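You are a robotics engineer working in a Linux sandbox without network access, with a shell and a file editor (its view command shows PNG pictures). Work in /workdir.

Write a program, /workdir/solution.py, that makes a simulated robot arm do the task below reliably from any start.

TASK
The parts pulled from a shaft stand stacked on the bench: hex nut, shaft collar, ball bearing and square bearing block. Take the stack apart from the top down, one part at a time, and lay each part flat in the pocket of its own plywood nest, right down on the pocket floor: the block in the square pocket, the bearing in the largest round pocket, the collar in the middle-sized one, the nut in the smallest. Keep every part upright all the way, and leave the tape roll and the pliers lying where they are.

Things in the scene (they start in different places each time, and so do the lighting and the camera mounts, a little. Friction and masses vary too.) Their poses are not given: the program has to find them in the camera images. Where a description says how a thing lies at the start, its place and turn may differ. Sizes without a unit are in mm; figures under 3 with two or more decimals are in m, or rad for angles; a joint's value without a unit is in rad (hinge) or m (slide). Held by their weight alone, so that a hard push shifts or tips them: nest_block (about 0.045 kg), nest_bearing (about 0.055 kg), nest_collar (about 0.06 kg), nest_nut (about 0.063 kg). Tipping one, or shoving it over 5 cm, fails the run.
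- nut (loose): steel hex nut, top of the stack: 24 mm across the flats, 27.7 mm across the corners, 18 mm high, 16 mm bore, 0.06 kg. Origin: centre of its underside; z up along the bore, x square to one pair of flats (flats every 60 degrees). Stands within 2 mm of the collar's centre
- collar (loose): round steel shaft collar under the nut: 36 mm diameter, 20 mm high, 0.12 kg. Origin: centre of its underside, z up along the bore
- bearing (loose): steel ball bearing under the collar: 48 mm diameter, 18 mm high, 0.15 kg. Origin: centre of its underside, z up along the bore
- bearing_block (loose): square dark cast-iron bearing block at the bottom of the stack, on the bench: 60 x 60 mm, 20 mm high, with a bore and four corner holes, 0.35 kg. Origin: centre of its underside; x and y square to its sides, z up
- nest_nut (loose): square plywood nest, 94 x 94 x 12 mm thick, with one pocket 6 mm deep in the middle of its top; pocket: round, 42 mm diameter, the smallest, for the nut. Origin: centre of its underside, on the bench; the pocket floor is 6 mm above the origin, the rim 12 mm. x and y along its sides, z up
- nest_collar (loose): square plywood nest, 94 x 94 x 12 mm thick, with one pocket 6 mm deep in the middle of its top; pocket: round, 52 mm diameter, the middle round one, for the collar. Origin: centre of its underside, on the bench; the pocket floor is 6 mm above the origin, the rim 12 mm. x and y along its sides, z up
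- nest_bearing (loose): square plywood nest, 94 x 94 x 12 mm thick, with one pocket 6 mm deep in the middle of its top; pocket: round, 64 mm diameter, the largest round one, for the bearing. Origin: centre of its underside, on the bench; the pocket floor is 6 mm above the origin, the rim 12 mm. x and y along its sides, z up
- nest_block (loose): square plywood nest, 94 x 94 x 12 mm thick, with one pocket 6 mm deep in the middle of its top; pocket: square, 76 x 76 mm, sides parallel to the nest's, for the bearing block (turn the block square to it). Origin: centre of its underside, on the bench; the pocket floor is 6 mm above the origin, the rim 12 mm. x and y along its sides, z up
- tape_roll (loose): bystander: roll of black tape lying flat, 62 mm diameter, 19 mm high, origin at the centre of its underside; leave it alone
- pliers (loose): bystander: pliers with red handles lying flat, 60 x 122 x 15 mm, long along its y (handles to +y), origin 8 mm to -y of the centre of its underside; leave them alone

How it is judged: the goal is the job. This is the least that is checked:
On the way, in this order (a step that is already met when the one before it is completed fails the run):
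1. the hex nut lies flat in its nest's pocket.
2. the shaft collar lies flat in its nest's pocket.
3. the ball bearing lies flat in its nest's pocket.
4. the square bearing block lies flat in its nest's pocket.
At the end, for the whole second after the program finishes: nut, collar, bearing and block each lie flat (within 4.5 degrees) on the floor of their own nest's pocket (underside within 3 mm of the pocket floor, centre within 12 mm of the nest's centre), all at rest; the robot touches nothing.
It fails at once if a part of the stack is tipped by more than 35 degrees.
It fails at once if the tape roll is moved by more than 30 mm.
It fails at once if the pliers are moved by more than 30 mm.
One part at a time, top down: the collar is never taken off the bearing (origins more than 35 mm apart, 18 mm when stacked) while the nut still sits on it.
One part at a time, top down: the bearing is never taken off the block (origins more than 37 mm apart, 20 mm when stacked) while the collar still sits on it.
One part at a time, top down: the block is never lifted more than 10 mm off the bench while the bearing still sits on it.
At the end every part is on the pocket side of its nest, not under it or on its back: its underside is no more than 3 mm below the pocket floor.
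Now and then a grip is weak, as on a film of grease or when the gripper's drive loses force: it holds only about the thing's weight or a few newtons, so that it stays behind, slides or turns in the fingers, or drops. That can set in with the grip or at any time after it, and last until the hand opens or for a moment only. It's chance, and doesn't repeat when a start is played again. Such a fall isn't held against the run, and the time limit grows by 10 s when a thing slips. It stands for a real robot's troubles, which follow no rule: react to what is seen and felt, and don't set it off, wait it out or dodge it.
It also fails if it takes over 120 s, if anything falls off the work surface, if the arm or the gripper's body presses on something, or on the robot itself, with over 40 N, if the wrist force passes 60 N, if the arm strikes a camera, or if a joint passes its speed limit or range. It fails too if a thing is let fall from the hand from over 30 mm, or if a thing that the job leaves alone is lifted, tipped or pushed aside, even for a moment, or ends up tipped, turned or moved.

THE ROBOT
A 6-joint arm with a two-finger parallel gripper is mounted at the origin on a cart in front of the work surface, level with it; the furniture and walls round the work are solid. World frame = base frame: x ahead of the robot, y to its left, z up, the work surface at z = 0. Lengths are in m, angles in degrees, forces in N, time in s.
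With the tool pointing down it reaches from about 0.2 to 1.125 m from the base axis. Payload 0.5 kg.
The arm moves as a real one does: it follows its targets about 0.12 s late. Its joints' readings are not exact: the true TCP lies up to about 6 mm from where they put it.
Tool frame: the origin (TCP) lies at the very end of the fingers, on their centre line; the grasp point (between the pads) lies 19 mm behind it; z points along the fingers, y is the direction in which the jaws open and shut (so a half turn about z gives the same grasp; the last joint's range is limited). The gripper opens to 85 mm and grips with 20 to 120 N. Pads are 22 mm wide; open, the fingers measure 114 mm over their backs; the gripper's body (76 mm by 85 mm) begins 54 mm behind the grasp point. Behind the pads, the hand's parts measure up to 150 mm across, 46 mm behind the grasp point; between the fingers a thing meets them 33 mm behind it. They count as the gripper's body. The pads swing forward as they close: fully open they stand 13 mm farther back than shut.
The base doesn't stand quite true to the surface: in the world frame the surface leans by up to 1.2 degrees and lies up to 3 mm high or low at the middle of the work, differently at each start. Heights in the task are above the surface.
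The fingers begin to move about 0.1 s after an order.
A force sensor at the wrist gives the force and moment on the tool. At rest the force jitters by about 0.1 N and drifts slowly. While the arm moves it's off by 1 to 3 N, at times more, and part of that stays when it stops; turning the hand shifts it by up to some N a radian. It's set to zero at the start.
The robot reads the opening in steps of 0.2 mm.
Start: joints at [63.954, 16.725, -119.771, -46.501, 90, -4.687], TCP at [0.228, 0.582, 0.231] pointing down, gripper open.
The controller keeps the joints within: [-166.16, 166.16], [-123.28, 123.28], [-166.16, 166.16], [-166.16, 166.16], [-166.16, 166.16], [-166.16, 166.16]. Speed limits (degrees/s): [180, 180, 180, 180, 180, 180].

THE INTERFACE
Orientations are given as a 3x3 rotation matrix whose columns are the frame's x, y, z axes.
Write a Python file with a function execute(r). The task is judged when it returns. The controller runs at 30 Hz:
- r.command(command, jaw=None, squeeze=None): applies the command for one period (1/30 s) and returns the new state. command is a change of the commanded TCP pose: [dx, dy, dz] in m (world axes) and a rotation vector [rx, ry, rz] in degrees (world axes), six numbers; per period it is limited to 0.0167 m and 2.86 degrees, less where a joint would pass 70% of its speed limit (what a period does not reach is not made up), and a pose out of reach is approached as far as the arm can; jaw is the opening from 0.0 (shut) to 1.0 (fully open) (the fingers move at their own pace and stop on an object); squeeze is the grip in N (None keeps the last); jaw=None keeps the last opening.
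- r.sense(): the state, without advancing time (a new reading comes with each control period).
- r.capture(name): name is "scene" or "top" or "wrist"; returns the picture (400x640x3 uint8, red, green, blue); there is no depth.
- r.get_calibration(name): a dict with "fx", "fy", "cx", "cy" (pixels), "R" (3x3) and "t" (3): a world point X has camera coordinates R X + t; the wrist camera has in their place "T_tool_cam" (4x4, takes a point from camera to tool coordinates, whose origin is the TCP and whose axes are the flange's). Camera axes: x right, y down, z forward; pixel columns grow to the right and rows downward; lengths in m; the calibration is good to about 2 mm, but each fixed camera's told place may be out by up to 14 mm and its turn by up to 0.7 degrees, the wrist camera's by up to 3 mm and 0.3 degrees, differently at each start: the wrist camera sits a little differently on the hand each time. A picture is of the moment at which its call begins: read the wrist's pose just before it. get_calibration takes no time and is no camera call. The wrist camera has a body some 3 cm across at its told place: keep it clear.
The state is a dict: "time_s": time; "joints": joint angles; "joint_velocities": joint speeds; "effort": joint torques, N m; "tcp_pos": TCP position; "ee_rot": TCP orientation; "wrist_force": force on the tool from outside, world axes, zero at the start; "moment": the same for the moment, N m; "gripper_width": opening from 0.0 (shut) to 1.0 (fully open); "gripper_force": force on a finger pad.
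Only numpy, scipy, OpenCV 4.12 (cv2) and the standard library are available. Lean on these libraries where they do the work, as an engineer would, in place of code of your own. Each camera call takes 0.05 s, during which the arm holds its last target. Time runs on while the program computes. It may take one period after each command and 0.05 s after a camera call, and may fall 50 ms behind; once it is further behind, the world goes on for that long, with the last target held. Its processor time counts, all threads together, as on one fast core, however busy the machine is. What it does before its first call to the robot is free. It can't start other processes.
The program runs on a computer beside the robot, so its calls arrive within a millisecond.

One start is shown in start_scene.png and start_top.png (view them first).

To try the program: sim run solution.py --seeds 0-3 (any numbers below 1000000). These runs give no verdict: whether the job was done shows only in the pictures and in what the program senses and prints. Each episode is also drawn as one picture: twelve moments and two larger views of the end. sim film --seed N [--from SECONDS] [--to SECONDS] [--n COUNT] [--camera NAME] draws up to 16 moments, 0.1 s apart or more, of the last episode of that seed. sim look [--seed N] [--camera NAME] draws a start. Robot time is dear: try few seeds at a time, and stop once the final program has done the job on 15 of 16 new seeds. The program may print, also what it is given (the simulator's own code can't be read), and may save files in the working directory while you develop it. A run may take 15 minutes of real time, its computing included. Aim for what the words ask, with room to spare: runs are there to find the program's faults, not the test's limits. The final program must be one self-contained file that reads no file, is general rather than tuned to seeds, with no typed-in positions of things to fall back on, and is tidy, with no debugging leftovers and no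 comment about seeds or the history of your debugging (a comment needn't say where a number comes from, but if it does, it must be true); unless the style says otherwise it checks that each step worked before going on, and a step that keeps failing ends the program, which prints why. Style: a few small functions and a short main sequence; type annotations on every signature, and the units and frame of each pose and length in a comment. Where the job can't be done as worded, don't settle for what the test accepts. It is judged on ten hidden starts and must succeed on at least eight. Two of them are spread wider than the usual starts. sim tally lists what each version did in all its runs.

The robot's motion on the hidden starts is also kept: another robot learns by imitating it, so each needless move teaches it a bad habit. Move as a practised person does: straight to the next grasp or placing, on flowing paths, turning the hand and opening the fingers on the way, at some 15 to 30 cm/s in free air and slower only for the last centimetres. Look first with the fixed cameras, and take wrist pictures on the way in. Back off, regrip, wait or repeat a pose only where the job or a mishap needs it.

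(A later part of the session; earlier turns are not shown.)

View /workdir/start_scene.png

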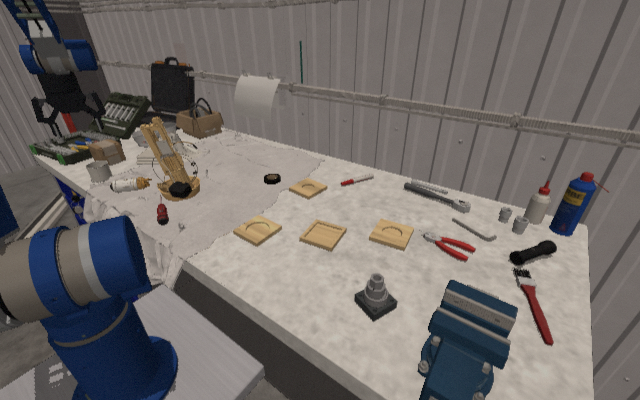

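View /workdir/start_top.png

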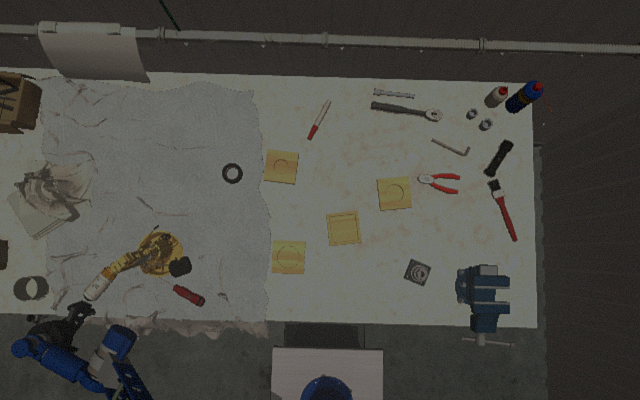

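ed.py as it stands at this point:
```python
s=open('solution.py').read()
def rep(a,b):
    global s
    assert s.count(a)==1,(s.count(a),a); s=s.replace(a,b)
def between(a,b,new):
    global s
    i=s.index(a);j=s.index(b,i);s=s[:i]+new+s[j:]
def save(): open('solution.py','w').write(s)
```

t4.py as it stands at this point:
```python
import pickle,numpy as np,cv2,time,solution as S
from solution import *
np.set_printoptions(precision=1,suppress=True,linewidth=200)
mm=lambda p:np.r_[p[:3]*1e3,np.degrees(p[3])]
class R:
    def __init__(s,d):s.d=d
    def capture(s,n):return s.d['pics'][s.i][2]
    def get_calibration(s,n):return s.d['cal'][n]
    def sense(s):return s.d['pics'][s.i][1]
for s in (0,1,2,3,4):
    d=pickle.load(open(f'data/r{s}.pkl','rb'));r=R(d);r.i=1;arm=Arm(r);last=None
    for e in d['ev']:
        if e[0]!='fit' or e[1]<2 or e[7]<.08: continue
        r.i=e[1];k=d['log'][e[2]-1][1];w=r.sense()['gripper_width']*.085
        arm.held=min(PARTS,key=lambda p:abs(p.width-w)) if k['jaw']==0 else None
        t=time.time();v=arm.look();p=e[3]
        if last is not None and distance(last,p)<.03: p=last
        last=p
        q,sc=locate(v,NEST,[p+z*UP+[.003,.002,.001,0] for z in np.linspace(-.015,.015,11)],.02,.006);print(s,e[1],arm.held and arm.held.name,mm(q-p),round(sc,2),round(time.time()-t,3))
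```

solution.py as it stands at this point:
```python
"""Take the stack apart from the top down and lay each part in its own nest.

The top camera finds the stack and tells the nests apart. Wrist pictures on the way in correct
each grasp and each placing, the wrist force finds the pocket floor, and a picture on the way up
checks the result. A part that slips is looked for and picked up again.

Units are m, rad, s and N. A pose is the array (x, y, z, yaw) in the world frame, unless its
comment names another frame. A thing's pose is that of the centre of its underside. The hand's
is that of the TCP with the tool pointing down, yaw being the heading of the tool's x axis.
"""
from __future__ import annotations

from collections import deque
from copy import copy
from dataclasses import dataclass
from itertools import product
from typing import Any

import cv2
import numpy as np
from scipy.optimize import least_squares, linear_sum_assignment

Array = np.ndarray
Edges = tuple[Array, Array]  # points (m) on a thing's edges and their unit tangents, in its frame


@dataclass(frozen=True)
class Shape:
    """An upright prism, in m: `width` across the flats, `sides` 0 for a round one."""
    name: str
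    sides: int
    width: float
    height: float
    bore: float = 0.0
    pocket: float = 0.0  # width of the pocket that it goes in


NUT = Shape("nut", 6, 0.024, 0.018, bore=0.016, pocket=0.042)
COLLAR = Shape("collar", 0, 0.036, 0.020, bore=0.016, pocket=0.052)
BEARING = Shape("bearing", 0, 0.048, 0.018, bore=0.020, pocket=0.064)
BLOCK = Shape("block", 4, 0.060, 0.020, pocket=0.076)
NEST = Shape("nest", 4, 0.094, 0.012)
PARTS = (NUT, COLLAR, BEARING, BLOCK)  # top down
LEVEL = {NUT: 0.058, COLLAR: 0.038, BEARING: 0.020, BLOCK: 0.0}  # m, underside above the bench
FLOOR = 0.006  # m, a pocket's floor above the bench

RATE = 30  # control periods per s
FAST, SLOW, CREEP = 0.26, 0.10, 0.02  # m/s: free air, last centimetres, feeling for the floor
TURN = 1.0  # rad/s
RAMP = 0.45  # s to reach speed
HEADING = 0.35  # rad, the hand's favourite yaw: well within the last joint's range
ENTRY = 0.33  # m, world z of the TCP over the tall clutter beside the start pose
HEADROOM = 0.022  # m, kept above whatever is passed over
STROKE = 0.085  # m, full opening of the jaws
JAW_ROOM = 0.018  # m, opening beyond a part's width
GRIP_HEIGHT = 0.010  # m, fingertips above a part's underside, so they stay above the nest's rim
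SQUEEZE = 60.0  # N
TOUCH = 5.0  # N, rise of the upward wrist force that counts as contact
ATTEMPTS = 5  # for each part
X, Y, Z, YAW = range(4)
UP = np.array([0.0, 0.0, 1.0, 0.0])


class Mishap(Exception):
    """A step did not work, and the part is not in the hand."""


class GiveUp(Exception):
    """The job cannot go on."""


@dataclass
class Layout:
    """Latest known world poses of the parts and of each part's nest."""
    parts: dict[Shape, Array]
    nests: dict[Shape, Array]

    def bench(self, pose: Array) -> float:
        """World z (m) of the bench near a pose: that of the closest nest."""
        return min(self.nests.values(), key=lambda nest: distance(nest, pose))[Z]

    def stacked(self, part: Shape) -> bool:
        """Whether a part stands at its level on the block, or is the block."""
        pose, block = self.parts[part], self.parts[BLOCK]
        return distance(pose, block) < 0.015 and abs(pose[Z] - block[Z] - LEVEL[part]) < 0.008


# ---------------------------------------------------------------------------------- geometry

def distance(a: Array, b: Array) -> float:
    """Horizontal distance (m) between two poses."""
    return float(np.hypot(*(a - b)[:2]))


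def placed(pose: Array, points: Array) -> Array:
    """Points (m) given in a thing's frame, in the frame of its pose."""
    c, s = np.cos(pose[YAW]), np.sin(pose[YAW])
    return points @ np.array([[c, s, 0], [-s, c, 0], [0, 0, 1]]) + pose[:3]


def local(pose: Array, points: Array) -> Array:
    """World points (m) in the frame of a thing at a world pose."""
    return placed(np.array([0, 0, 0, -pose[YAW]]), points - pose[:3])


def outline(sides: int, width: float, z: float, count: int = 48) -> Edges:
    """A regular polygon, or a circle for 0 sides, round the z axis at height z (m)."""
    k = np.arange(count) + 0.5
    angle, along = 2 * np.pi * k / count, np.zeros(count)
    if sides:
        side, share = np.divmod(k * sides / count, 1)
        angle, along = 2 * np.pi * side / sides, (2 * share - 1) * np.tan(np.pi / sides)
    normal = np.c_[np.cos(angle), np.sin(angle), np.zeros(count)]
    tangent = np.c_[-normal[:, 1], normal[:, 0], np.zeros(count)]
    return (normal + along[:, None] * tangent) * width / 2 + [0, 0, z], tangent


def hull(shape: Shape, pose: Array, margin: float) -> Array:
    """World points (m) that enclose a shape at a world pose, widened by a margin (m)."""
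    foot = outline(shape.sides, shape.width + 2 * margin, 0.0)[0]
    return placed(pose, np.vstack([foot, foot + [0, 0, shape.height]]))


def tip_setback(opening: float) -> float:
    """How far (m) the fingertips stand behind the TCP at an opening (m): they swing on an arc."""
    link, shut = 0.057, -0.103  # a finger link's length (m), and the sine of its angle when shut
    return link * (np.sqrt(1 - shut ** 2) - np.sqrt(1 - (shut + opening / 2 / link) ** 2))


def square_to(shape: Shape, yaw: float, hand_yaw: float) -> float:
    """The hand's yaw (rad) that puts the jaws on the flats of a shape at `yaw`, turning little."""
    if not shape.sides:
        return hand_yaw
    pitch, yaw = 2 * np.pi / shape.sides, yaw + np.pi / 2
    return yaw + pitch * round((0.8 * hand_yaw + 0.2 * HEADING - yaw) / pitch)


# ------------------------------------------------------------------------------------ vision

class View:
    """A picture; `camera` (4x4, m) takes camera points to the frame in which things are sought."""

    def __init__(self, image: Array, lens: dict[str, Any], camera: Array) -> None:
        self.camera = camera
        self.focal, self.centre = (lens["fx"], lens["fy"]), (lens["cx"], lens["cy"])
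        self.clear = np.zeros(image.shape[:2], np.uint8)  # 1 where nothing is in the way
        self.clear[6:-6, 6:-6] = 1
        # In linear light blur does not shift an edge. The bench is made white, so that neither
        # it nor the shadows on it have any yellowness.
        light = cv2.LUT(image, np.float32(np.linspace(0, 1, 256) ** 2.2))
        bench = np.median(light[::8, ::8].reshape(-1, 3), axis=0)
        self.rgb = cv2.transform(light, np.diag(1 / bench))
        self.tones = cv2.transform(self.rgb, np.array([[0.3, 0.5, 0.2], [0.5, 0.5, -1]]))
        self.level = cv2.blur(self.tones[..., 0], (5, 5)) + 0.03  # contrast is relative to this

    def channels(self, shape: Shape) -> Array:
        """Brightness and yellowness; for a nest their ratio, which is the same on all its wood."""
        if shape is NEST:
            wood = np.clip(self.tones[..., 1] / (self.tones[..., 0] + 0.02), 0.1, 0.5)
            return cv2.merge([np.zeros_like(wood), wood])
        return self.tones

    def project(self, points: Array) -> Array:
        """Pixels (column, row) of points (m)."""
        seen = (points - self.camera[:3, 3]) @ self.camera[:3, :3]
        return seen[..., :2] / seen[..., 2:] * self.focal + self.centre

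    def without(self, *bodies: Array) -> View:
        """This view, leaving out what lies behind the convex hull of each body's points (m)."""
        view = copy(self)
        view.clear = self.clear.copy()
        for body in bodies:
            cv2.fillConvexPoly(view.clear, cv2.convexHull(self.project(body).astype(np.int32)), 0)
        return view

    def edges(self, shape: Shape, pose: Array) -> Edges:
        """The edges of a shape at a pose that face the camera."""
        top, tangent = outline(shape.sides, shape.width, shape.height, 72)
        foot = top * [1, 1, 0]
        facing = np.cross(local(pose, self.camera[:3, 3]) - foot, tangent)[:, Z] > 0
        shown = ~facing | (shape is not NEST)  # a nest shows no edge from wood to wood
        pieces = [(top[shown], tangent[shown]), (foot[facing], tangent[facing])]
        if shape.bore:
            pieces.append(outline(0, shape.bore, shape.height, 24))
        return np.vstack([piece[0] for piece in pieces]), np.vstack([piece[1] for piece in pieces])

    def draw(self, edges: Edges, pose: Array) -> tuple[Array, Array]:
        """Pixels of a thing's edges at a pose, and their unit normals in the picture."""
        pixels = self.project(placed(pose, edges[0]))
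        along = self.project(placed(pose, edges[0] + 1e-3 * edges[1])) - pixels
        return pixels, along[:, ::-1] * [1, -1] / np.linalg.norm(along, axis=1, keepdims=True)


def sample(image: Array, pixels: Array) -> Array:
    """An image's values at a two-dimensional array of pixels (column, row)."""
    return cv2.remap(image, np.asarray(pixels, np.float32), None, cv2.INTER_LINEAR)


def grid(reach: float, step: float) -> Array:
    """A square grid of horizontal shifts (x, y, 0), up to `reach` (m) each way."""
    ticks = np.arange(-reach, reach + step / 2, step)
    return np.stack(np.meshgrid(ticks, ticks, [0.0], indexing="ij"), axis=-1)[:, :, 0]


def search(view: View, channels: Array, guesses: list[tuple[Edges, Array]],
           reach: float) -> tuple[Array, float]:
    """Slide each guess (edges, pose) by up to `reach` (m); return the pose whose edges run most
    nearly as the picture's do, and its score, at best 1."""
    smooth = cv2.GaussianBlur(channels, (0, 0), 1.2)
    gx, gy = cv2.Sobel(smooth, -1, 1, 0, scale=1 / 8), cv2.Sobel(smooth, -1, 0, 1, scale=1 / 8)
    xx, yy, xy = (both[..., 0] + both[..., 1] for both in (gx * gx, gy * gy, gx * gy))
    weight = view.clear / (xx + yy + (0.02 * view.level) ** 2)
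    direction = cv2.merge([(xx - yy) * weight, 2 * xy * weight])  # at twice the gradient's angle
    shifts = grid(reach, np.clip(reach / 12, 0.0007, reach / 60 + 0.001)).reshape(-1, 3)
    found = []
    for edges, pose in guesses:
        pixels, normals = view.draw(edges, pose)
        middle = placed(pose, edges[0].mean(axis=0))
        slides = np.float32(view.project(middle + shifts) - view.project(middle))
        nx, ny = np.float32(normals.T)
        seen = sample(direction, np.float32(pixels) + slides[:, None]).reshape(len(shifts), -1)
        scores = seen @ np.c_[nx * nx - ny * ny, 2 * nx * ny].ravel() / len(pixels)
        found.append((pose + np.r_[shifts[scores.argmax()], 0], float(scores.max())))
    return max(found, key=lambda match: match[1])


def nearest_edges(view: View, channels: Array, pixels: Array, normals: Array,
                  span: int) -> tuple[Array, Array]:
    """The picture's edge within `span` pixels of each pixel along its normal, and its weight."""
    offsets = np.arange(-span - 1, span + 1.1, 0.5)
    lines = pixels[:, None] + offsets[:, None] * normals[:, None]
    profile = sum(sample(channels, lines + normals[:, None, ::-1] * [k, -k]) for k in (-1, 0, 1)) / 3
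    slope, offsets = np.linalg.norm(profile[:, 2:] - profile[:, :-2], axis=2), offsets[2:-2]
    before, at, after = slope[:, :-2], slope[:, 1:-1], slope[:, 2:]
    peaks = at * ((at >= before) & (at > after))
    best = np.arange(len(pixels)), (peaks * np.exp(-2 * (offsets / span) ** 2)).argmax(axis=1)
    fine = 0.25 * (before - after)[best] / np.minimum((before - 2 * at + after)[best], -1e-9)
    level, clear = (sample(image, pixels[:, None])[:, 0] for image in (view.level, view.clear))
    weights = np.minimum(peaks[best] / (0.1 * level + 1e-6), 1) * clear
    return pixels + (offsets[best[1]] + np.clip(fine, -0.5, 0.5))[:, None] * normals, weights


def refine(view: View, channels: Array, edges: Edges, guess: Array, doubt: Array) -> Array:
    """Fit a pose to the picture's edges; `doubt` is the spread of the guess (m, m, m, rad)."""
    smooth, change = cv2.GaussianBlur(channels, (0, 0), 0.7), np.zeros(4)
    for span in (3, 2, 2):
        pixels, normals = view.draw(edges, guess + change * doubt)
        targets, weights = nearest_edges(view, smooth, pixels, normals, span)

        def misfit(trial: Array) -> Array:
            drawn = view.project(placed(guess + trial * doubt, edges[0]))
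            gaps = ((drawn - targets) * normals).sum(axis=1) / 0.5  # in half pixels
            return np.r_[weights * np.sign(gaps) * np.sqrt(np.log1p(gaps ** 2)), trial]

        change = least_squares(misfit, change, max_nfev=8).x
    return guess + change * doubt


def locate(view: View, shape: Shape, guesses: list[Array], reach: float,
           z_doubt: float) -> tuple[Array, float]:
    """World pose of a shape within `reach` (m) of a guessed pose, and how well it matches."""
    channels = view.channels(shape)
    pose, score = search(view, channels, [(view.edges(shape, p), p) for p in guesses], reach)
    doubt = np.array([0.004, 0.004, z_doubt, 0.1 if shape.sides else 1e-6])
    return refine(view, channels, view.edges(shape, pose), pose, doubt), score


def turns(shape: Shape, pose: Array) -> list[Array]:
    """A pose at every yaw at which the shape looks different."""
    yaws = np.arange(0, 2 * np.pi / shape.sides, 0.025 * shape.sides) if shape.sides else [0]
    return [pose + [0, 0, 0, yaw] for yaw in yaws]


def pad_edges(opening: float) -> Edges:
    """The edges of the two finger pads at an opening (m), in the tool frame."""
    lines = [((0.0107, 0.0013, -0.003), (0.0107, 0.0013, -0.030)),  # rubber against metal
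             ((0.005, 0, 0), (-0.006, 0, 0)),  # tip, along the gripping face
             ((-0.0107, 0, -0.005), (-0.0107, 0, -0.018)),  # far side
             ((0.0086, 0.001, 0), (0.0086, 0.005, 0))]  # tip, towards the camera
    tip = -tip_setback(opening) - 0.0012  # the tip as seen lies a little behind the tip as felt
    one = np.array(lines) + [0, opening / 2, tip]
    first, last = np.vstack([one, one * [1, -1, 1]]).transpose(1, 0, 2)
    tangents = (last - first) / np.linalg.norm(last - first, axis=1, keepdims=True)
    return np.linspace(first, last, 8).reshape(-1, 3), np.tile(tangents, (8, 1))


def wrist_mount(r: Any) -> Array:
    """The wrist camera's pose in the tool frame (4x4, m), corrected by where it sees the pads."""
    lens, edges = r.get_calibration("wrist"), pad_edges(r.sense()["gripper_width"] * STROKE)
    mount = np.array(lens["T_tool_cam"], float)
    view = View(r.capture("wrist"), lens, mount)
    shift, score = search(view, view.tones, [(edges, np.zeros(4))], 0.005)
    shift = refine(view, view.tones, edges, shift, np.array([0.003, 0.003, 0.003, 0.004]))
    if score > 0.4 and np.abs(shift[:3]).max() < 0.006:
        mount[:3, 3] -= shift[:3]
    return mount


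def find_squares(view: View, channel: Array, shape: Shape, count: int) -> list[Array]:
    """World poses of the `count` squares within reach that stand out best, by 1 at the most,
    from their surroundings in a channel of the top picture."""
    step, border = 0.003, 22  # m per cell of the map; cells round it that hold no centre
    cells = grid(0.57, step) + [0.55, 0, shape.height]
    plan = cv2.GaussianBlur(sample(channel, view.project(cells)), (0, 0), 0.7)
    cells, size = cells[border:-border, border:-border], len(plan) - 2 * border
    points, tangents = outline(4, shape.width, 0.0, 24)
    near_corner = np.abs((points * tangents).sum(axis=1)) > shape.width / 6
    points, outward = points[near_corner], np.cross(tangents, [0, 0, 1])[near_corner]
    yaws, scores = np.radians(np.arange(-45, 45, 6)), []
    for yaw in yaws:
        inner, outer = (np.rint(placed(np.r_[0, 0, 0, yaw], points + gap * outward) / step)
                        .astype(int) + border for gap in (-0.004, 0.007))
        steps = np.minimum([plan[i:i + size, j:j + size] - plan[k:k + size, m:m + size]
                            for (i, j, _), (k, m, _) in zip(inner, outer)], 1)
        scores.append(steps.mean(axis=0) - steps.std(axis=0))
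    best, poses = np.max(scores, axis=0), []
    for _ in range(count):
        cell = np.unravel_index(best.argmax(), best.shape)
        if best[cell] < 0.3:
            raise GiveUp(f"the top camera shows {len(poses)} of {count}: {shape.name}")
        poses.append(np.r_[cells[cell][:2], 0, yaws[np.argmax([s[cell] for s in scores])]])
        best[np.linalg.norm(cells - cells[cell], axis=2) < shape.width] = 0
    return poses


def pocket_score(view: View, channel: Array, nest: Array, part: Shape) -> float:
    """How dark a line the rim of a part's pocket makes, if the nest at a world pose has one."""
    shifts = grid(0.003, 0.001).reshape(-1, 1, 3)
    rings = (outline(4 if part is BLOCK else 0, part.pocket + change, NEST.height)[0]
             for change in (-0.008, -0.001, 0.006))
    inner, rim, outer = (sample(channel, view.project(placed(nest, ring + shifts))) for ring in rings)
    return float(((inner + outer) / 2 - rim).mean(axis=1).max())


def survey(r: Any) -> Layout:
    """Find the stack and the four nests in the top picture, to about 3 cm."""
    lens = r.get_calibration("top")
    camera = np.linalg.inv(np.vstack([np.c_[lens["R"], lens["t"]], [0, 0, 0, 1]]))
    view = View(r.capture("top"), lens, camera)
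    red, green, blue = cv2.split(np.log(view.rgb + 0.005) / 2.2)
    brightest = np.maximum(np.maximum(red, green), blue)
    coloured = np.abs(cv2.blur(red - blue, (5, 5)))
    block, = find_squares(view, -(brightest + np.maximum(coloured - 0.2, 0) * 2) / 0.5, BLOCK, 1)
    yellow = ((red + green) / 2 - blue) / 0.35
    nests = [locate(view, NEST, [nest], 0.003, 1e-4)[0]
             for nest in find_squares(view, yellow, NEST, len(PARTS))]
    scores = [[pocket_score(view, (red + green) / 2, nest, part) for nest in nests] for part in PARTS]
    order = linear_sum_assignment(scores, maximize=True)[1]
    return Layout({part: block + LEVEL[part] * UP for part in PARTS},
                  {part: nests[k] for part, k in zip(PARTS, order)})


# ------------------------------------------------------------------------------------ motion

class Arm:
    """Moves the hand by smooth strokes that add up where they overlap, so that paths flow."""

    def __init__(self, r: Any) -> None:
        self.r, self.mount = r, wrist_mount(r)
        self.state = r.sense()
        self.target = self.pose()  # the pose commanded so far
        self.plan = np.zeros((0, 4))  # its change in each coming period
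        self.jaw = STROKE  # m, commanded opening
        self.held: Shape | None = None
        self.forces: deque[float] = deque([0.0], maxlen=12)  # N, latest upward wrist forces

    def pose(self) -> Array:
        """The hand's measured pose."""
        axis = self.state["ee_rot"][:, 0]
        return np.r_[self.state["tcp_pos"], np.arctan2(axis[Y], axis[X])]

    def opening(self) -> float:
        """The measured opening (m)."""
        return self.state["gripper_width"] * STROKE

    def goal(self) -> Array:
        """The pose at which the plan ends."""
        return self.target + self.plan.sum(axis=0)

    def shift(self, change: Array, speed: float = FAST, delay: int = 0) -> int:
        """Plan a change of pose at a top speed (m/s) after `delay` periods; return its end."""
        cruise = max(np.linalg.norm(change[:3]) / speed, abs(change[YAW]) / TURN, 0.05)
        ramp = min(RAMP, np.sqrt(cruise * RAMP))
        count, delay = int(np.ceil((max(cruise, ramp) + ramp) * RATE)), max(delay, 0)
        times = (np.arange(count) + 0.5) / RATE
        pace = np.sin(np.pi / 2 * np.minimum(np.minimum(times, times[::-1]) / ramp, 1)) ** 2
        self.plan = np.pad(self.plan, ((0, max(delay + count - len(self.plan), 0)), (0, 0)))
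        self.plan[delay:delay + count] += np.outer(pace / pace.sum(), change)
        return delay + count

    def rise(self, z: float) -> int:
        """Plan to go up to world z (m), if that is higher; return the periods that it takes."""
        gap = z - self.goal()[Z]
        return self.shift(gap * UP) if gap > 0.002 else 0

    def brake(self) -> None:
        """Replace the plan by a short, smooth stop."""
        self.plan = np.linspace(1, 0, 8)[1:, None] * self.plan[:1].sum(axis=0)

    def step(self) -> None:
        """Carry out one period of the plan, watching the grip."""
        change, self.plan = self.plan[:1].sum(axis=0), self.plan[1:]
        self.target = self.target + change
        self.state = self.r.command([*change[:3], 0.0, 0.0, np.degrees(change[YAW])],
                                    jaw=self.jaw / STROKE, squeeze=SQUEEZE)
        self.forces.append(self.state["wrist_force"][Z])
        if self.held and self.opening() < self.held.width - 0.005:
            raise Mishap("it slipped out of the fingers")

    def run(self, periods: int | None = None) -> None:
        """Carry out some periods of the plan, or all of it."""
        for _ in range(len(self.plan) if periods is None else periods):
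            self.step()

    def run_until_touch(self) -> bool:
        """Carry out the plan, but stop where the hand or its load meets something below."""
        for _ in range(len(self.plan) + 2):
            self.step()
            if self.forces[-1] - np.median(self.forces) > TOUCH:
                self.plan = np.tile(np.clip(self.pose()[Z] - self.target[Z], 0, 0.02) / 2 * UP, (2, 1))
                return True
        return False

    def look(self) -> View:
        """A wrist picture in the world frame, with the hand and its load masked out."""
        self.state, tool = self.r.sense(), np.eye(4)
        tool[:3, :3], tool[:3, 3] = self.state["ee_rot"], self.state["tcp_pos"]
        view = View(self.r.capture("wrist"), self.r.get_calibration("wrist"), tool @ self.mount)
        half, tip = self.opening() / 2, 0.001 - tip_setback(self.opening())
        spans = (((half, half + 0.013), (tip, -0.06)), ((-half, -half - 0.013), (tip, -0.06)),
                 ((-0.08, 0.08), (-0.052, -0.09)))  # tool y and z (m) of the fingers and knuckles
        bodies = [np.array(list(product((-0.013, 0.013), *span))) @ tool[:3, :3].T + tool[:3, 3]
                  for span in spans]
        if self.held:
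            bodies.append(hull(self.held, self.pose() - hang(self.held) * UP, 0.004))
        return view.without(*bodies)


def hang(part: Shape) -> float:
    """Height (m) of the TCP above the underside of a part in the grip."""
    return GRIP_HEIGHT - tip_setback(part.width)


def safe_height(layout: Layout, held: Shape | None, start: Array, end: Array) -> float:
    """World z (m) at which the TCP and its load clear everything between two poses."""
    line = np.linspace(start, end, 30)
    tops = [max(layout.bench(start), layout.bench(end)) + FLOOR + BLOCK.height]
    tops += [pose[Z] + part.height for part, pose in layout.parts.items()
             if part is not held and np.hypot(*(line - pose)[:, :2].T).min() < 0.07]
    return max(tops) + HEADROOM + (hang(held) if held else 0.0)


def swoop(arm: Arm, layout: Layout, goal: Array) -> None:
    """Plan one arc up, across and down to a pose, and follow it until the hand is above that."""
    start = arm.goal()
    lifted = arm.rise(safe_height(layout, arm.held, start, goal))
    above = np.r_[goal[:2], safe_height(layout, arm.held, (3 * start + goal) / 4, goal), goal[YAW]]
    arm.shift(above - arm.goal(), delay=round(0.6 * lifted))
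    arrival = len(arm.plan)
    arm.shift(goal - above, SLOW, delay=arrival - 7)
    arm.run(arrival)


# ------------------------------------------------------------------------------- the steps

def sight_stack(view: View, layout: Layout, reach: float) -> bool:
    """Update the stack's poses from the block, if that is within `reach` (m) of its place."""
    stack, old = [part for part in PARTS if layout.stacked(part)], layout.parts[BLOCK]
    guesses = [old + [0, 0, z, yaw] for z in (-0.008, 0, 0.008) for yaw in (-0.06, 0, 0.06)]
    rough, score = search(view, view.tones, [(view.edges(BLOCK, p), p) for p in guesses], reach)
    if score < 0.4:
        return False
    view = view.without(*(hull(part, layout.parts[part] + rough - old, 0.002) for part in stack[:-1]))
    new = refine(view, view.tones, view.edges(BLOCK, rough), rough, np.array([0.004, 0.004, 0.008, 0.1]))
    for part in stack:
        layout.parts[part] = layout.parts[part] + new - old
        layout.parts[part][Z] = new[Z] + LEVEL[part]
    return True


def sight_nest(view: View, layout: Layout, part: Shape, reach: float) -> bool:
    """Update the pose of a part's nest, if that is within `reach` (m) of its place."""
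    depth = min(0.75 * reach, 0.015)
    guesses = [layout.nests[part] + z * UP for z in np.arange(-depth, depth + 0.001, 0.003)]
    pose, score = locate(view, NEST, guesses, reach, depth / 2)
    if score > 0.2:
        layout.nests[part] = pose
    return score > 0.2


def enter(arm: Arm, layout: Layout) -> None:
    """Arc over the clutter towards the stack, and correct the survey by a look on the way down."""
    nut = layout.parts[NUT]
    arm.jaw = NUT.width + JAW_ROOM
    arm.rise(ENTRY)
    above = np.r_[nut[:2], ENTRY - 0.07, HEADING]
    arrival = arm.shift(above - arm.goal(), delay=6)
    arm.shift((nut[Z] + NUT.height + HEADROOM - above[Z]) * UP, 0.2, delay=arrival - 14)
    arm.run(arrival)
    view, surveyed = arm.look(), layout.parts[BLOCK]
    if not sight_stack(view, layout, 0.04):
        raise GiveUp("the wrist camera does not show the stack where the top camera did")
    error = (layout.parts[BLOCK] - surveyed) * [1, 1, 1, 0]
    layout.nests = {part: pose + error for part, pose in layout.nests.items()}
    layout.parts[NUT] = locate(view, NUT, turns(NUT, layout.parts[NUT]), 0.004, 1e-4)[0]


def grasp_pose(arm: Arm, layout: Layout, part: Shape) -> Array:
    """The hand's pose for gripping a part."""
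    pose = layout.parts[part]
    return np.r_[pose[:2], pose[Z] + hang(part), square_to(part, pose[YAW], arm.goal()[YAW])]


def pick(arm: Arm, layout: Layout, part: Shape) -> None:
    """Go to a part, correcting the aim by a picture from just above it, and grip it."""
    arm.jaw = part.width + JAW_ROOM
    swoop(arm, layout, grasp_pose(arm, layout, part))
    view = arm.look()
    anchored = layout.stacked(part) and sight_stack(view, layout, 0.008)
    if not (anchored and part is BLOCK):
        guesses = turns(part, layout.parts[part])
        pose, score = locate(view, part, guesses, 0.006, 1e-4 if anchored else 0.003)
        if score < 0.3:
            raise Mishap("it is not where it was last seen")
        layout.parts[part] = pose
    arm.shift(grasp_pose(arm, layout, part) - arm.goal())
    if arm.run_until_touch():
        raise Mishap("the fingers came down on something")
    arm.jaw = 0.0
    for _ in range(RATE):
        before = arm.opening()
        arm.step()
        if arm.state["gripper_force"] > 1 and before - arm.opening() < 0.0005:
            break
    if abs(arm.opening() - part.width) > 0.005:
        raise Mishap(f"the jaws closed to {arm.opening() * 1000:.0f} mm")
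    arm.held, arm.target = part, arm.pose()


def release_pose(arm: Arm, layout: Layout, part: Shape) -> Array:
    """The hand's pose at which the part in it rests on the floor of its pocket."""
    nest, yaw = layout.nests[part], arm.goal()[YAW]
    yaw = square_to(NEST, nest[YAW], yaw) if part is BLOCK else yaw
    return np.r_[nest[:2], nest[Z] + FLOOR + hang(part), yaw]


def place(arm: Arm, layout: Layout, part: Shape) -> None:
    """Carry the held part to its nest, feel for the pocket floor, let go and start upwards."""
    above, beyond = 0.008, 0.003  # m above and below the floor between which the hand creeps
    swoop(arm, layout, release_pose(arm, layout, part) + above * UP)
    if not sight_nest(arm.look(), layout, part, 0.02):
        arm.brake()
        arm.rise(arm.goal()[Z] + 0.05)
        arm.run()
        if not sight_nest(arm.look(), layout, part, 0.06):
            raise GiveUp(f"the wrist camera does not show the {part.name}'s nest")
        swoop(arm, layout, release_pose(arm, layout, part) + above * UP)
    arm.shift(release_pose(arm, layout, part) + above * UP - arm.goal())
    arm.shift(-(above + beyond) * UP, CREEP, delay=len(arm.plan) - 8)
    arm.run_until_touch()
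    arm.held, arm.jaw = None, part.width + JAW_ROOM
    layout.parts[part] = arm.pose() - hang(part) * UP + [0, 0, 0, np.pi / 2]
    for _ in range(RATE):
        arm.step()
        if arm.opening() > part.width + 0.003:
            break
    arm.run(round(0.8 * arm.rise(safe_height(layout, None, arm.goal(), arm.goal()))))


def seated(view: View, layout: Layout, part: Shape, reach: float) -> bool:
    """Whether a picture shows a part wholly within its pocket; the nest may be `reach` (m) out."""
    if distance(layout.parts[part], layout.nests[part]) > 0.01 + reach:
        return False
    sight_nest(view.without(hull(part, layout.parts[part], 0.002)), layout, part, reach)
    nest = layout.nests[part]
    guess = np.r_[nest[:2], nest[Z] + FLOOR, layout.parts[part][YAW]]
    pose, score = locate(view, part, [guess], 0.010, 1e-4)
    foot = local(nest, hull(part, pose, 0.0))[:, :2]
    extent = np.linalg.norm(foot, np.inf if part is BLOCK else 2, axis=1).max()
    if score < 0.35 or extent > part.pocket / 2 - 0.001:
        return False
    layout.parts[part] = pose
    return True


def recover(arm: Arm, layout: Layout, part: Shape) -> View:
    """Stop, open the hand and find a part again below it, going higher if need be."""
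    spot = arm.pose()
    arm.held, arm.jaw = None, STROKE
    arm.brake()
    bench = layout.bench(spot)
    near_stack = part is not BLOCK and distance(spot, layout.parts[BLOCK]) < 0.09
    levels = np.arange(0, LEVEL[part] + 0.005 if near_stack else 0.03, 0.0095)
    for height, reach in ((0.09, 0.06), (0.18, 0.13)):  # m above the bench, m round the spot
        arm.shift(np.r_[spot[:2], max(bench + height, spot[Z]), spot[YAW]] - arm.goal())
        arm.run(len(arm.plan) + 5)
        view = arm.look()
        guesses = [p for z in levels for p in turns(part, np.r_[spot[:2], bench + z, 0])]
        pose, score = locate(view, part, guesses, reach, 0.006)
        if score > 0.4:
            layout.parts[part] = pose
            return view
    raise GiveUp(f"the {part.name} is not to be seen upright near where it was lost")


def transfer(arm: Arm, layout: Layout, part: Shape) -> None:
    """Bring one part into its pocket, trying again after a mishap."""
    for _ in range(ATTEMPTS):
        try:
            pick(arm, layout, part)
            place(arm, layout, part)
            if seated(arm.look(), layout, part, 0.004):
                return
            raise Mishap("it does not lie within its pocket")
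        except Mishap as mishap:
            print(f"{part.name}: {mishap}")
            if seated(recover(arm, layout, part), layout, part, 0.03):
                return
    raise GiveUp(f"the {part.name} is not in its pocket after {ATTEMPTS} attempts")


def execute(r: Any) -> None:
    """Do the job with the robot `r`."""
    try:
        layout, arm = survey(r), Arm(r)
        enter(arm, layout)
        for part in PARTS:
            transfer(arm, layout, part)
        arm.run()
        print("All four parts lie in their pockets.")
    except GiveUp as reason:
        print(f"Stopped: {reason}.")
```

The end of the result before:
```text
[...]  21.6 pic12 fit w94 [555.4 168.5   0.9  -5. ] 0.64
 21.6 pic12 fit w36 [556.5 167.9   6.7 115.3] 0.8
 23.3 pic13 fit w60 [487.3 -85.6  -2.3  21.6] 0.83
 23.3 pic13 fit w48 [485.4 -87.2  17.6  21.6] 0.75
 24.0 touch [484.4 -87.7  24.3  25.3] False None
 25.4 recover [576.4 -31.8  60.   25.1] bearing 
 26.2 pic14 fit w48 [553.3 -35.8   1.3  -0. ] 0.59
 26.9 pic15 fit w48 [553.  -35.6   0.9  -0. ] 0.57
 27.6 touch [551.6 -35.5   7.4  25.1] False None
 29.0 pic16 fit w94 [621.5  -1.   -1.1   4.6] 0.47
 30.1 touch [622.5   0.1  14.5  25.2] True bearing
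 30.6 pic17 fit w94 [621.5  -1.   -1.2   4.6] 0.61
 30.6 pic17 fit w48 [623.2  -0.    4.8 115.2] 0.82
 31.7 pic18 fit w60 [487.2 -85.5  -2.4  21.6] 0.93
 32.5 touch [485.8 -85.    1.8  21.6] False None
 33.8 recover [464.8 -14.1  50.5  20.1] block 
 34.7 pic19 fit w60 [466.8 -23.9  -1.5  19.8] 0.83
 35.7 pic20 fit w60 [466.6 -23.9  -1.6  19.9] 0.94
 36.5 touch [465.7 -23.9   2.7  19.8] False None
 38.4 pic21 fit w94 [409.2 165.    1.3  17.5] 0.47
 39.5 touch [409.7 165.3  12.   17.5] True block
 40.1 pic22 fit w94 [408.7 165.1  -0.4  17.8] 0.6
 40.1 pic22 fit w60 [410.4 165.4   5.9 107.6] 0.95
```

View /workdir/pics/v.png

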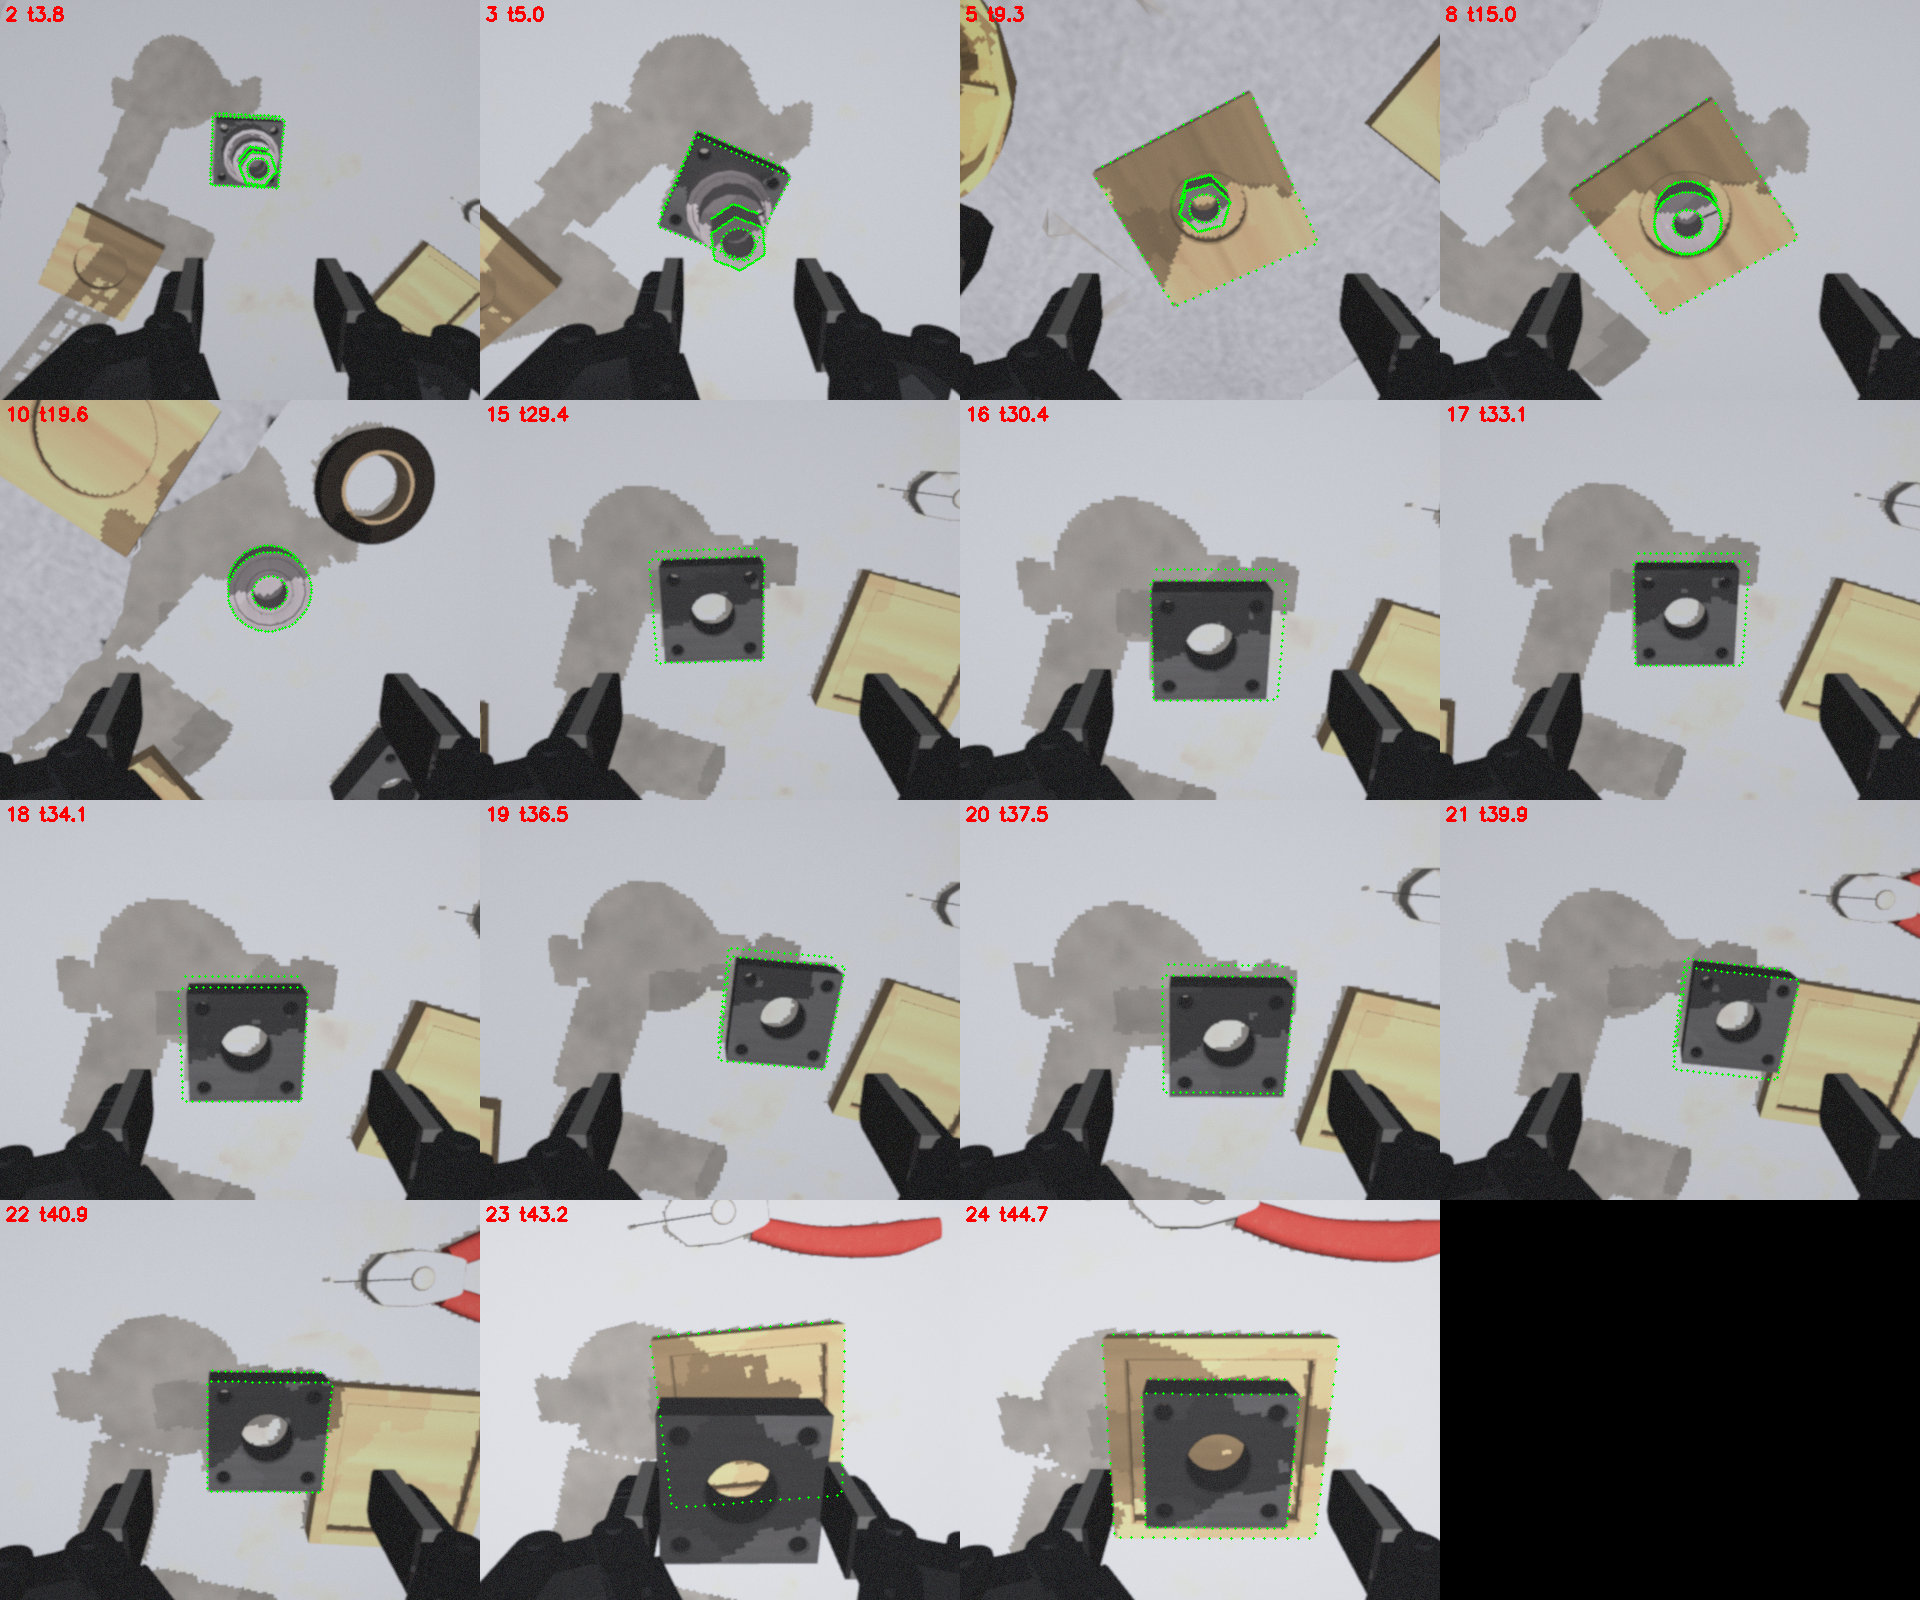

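```bash
cd /workdir; cp solution.py old1.py; python3 - <<'E'
from ed import *
rep('''from scipy.optimize import least_squares, linear_sum_assignment
''','''from scipy.optimize import least_squares, linear_sum_assignment
from scipy.spatial.transform import Rotation
''')
between('        self.camera = camera\n','        self.clear = np','''        self.eye = camera[:3, 3]
        pinhole = np.array([[lens["fx"], 0, lens["cx"]], [0, lens["fy"], lens["cy"]], [0, 0, 1]])
        self.projection = pinhole @ np.linalg.inv(camera)[:3]
''')
rep('''        seen = (points - self.camera[:3, 3]) @ self.camera[:3, :3]
        return seen[..., :2] / seen[..., 2:] * self.focal + self.centre
''','''        pixels = cv2.perspectiveTransform(points.reshape(1, -1, 3), self.projection)
        return pixels.reshape(*points.shape[:-1], 2)
''')
between('    def edges(','    def draw','''    def edges(self, shape: Shape, pose: Array, lean: Array) -> Edges:
        """The edges that show of a shape at a pose, turned by `lean` (3x3) about its middle."""
        width = shape.width * (1.0 if shape.sides else 0.987)  # a round part's side is faceted
        top, tangent = outline(shape.sides, width, shape.height, 72)
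        foot, middle = top * [1, 1, 0], np.array([0, 0, shape.height / 2])
        sight = (local(pose, self.eye) - middle) @ lean + middle - foot
        facing = sight[:, X] * tangent[:, Y] > sight[:, Y] * tangent[:, X]
        shown = ~facing | (shape is not NEST)  # a nest shows no edge from wood to wood
        pieces = [(top[shown], tangent[shown]), (foot[facing], tangent[facing])]
        if shape.bore:
            pieces.append(outline(0, shape.bore, shape.height, 24))
        points, tangents = map(np.vstack, zip(*pieces))
        return (points - middle) @ lean.T + middle, tangents @ lean.T

''')
between('def search(','def nearest_edges','''def edge_field(view: View, channels: Array) -> Array:
    """For each pixel a vector at twice the gradient's angle, of length 1 on a distinct edge."""
    smooth = cv2.GaussianBlur(channels, (0, 0), 1.2)
    gx, gy = cv2.Sobel(smooth, -1, 1, 0, scale=1 / 8), cv2.Sobel(smooth, -1, 0, 1, scale=1 / 8)
    xx, yy, xy = (both[..., 0] + both[..., 1] for both in (gx * gx, gy * gy, gx * gy))
    weight = view.clear / (xx + yy + (0.02 * view.level) ** 2)
    return cv2.merge([(xx - yy) * weight, 2 * xy * weight])


def slide(view: View, field: Array, edges: Edges, pose: Array, reach: float) -> tuple[Array, float]:
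    """The pose, up to `reach` (m) sideways from a given one, at which a thing's edges run most
    nearly as the picture's do, and how nearly: 1 at best."""
    shifts = grid(reach, np.clip(reach / 10, 0.0008, 0.001 + reach / 60)).reshape(-1, 3)
    points, (nx, ny) = placed(pose, edges[0]), np.float32(view.draw(edges, pose)[1].T)
    moved = np.tile(np.float32(shifts), len(points)) + np.float32(points).ravel()
    seen = sample(field, view.project(moved.reshape(len(shifts), -1, 3))).reshape(len(shifts), -1)
    scores = seen @ np.c_[nx * nx - ny * ny, 2 * nx * ny].ravel() / len(points)
    return pose + np.r_[shifts[scores.argmax()], 0], float(scores.max())


''')
between('def locate(','def pad_edges','''def locate(view: View, shape: Shape, guesses: list[Array], reach: float, z_doubt: float = 1e-4,
           leans: Array = LEANS[:1]) -> tuple[Array, float]:
    """World pose of a shape within `reach` (m) of one of some guessed poses, and how well it
    matches; `z_doubt` (m) is how far out the guesses' heights may be."""
    channels = view.channels(shape)
    field = edge_field(view, channels)
    tries = [(*slide(view, field, view.edges(shape, guess, lean), guess, reach), lean)
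             for guess, lean in product(guesses, leans)]
    pose, _, lean = max(tries, key=lambda found: found[1])
    edges, doubt = view.edges(shape, pose, lean), [0.004, 0.004, z_doubt, 0.1 if shape.sides else 1e-6]
    return slide(view, field, edges, refine(view, channels, edges, pose, np.array(doubt)), 0.0)


def variants(pose: Array, rises: Iterable[float], turns: Iterable[float] = (0.0,)) -> list[Array]:
    """A pose raised by each of some heights (m) and turned by each of some angles (rad)."""
    return [pose + [0, 0, rise, turn] for rise, turn in product(rises, turns)]


def all_turns(shape: Shape) -> Array:
    """Angles (rad) that between them cover every look of a shape."""
    return np.arange(0, 2 * np.pi / shape.sides, 0.025 * shape.sides) if shape.sides else np.zeros(1)


''')
rep('from typing import Any','from typing import Any, Iterable')
rep('''UP = np.array([0.0, 0.0, 1.0, 0.0])
''','''UP = np.array([0.0, 0.0, 1.0, 0.0])
# Rotations (3x3): upright, then the ways in which a fallen part may lean on the edge of a nest.
LEANS = Rotation.from_rotvec([[0, 0, 0]] + [
    [tilt * np.cos(side), tilt * np.sin(side), 0]
    for tilt in (0.13, 0.26, 0.42) for side in np.arange(8) * np.pi / 4]).as_matrix()
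''')
rep('''    shift, score = search(view, view.tones, [(edges, np.zeros(4))], 0.005)
''','''    shift, score = slide(view, edge_field(view, view.tones), edges, np.zeros(4), 0.005)
''')
rep('[nest], 0.003, 1e-4)[0]','[nest], 0.003)[0]')
between('def sight_stack','def grasp_pose','''def sight_stack(view: View, layout: Layout, reach: float) -> bool:
    """Update the stack's poses from the block, if that is within `reach` (m) of its place."""
    stack, old = [part for part in PARTS if layout.stacked(part)], layout.parts[BLOCK]
    guesses = variants(old, np.linspace(-0.012, 0.012, 5), (-0.05, 0.05) if reach > 0.01 else (0.0,))
    new, score = locate(view, BLOCK, guesses, reach, 0.006)
    if score < 0.45:
        return False
    for part in stack:
        layout.parts[part] = layout.parts[part] + new - old
        layout.parts[part][Z] = new[Z] + LEVEL[part]
    if len(stack) == len(PARTS):  # the survey's error is much the same all over the bench
        layout.nests = {part: nest + (new - old) * [1, 1, 1, 0] for part, nest in layout.nests.items()}
    return True


def sight_nest(view: View, layout: Layout, part: Shape, reach: float) -> bool:
    """Update the pose of a part's nest, if that is within `reach` (m) of its place."""
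    depth = min(0.8 * reach, 0.016)
    turns = np.linspace(-0.3, 0.3, 7) if reach > 0.025 else (0.0,)
    guesses = variants(layout.nests[part], np.arange(-depth, depth + 0.001, 0.0032), turns)
    pose, score = locate(view, NEST, guesses, reach, depth / 2)
    if score > 0.28:
        layout.nests[part] = pose
    return score > 0.28


def sight_fallen(view: View, part: Shape, guess: Array) -> tuple[Array, float]:
    """World pose of a part that may be leaning, close to a guessed pose, and how well it matches."""
    turns = (-0.1, 0.0, 0.1) if part.sides else (0.0,)
    guesses = variants(guess, np.linspace(-0.012, 0.012, 5), turns)
    return locate(view, part, guesses, 0.008, 0.004, LEANS)


def enter(arm: Arm, layout: Layout) -> None:
    """Arc over the clutter towards the stack, and correct the survey by a look on the way down."""
    nut = layout.parts[NUT]
    arm.jaw = NUT.width + JAW_ROOM
    arm.rise(ENTRY)
    above = np.r_[nut[:2], ENTRY - 0.07, HEADING]
    arrival = arm.shift(above - arm.goal(), delay=6)
    arm.shift((nut[Z] + NUT.height + HEADROOM - above[Z]) * UP, 0.2, delay=arrival - 14)
    arm.run(arrival + 3)
    view = arm.look()
    if not sight_stack(view, layout, 0.04):
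        raise GiveUp("the wrist camera does not show the stack where the top camera did")
    layout.parts[NUT] = locate(view, NUT, variants(layout.parts[NUT], [0], all_turns(NUT)), 0.006)[0]


''')
between('    view = arm.look()\n    anchored','    arm.shift(grasp_pose','''    view = arm.look()
    if layout.stacked(part) and sight_stack(view, layout, 0.008):
        pose, score = locate(view, part, variants(layout.parts[part], [0], all_turns(part)), 0.006)
    else:
        pose, score = sight_fallen(view, part, layout.parts[part])
    if score < 0.3:
        raise Mishap("it is not where it was last seen")
    layout.parts[part] = pose
''')
rep('''        if arm.state["gripper_force"] > 1 and before - arm.opening() < 0.0005:
            break
''','''        stalled = arm.state["gripper_force"] > 1 and before - arm.opening() < 0.0005
        if stalled or arm.opening() < part.width - 0.005:
            break
''')
rep("[guess], 0.010, 1e-4)","[guess], 0.010)")
save()
E
cat > t5.py <<'E'
# offline: rerun the fallen-part search on saved recovery pictures
import pickle,numpy as np,cv2,time,sys,solution as S
from solution import *
np.set_printoptions(precision=1,suppress=True,linewidth=200)
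mm=lambda p:np.r_[p[:3]*1e3,np.degrees(p[3])]
class R:
    def __init__(s,d):s.d=d
    def capture(s,n):return s.d['pics'][s.i][2]
    def get_calibration(s,n):return s.d['cal'][n]
    def sense(s):return s.d['pics'][s.i][1]
N={p.name:p for p in PARTS}
for s in sys.argv[1:]:
    d=pickle.load(open(f'data/r{s}.pkl','rb'));r=R(d);r.i=1;arm=Arm(r)
    for e in d['ev']:
        if e[0]=='fit' and e[1]>=2 and .055<e[7]<.07 and e[1]<5:
            r.i=e[1];t=time.time();v=arm.look();L=Layout({q:e[3]+LEVEL[q]*UP for q in PARTS},{});ok=sight_stack(v,L,.04 if e[1]==2 else .008)
            t=time.time()-t;p,sc=locate(v,NUT,variants(L.parts[NUT],[0],all_turns(NUT)),.006)
            print(s,e[1],'stack',ok,mm(L.parts[BLOCK]-e[3]),round(t,3),'nut',round(sc,2))
        if e[0]!='recover':continue
        r.i=e[1];v=arm.look();part=N[e[4]];spot=e[3];L=Layout({N[k]:x for k,x in e[5].items()},{N[k]:x for k,x in e[6].items()})
        b=-.003;t=time.time()
        p0,s0=locate(v,part,variants(L.parts[part],[0],all_turns(part)),.012)
        p1,s1=locate(v,part,variants(np.r_[spot[:2],b,0],(-.004,.008,.02),all_turns(part)),.06,.006);t1=time.time()
        p2,s2=sight_fallen(v,part,p1)
        print(s,e[1],part.name,'inplace',round(s0,2),'wide',mm(p1),round(s1,2),'local',mm(p2),round(s2,2),round(t1-t,2),round(time.time()-t1,2))
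E
python3 t5.py 0 1 2 3 5 6 7
```

```text
0 2 stack True [-0. -0. -0.  0.] 0.055 nut 0.36
0 3 stack True [ 0.  -0.   0.1  0. ] 0.021 nut 0.63
1 2 stack True [ 0.  -0.   0.1  0. ] 0.053 nut 0.79
1 3 stack True [0.  0.  0.2 0. ] 0.021 nut 0.76
1 15 block inplace 0.95 wide [659.4 197.7   2.4  82.2] 0.95 local [659.4 197.7   2.3  82.1] 0.95 0.32 0.25
1 19 block inplace 0.95 wide [659.  202.2   2.6  82. ] 0.95 local [659.  202.2   2.6  82. ] 0.95 0.25 0.24
2 2 stack True [ 0.   0.   0.3 -0. ] 0.042 nut 0.79
2 3 stack True [ 0.  -0.   0.2  0. ] 0.022 nut 0.76
2 10 bearing inplace 0.85 wide [560.9 316.8  20.3   0. ] 0.84 local [560.9 316.8  20.3   0. ] 0.84 0.04 0.11
3 2 stack True [-0.   0.  -0.1 -0. ] 0.043 nut 0.46
3 3 stack True [0. 0. 0. 0.] 0.018 nut 0.6
3 15 block inplace 0.8 wide [534.7 170.1   2.1  83. ] 0.81 local [535.4 169.9   2.7  83.4] 0.8 0.22 0.23
5 2 stack True [ -3.4  -2.9 -13.2   0.1] 0.034 nut 0.71
5 3 stack True [-0.  -0.  -0.2 -0.1] 0.016 nut 0.83
5 5 nut inplace 0.0 wide [476.9 329.4   8.2   2.7] 0.88 local [476.9 329.4   8.2   2.7] 0.88 0.13 0.29
5 8 collar inplace 0.0 wide [444.7  66.2   2.9  -0. ] 0.93 local [444.7  66.2   2.9  -0. ] 0.93 0.05 0.11
5 10 bearing inplace 0.0 wide [633.5 138.4  -1.1   0. ] 0.9 local [633.5 138.4  -1.1  -0. ] 0.9 0.03 0.11
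5 15 block inplace 0.09 wide [ 552.5 -139.7   -4.9    1.9] 0.94 local [ 552.5 -139.7   -4.9    1.9] 0.94 0.23 0.23
5 17 block inplace 0.53 wide [ 552.4 -139.7   -5.1    1.9] 0.93 local [ 552.4 -139.7   -5.1    1.9] 0.93 0.22 0.22
5 19 block inplace 0.26 wide [ 553.7 -167.4   -5.5   86.9] 0.93 local [ 553.7 -167.4   -5.4   86.9] 0.93 0.23 0.23
5 21 block inplace 0.26 wide [ 553.9 -196.7   -6.    80.1] 0.9 local [ 553.9 -196.7   -6.    80.1] 0.9 0.24 0.25
6 2 stack True [0.  0.  0.1 0. ] 0.042 nut 0.75
6 3 stack True [ 0.   0.   0.3 -0.1] 0.015 nut 0.85
6 4 nut inplace 0.37 wide [679.2 -60.9   1.5  49.7] 0.31 local [679.  -63.2  -2.8  49.6] 0.38 0.16 0.28
6 7 nut inplace 0.38 wide [642.1 -56.7  -6.1  50.1] 0.34 local [642.9 -53.7   1.7  43.7] 0.42 0.14 0.28
6 9 nut inplace 0.41 wide [ 657.8 -113.2  -12.3   32.3] 0.44 local [ 658.3 -112.5   -9.3   38.9] 0.48 0.15 0.29
6 11 nut inplace 0.33 wide [659.7 -79.9  14.3  48.4] 0.38 local [667.4 -79.9  26.9  45.1] 0.56 0.15 0.28
6 13 nut inplace 0.4 wide [652.3 -82.1  -1.4   7. ] 0.47 local [646.9 -82.1  -5.4  -1.4] 0.56 0.18 0.29
7 2 stack True [ 0.   0.   0.2 -0. ] 0.039 nut 0.54
7 3 stack True [0. 0. 0. 0.] 0.015 nut 0.71
7 4 nut inplace 0.29 wide [ 467.2 -172.1   -3.9   -4.6] 0.75 local [ 466.1 -169.2    7.6   -0.8] 0.73 0.15 0.27
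7 9 collar inplace 0.0 wide [559.  175.6   6.1   0. ] 0.86 local [559.  175.6   6.1   0. ] 0.86 0.04 0.11
7 14 bearing inplace 0.08 wide [547.4 -37.1  -8.6  -0. ] 0.57 local [552.1 -36.4   2.4   0. ] 0.77 0.06 0.1
7 19 block inplace 0.15 wide [466.8 -23.9  -1.5  19.8] 0.92 local [466.8 -23.9  -1.5  19.8] 0.92 0.28 0.23
```

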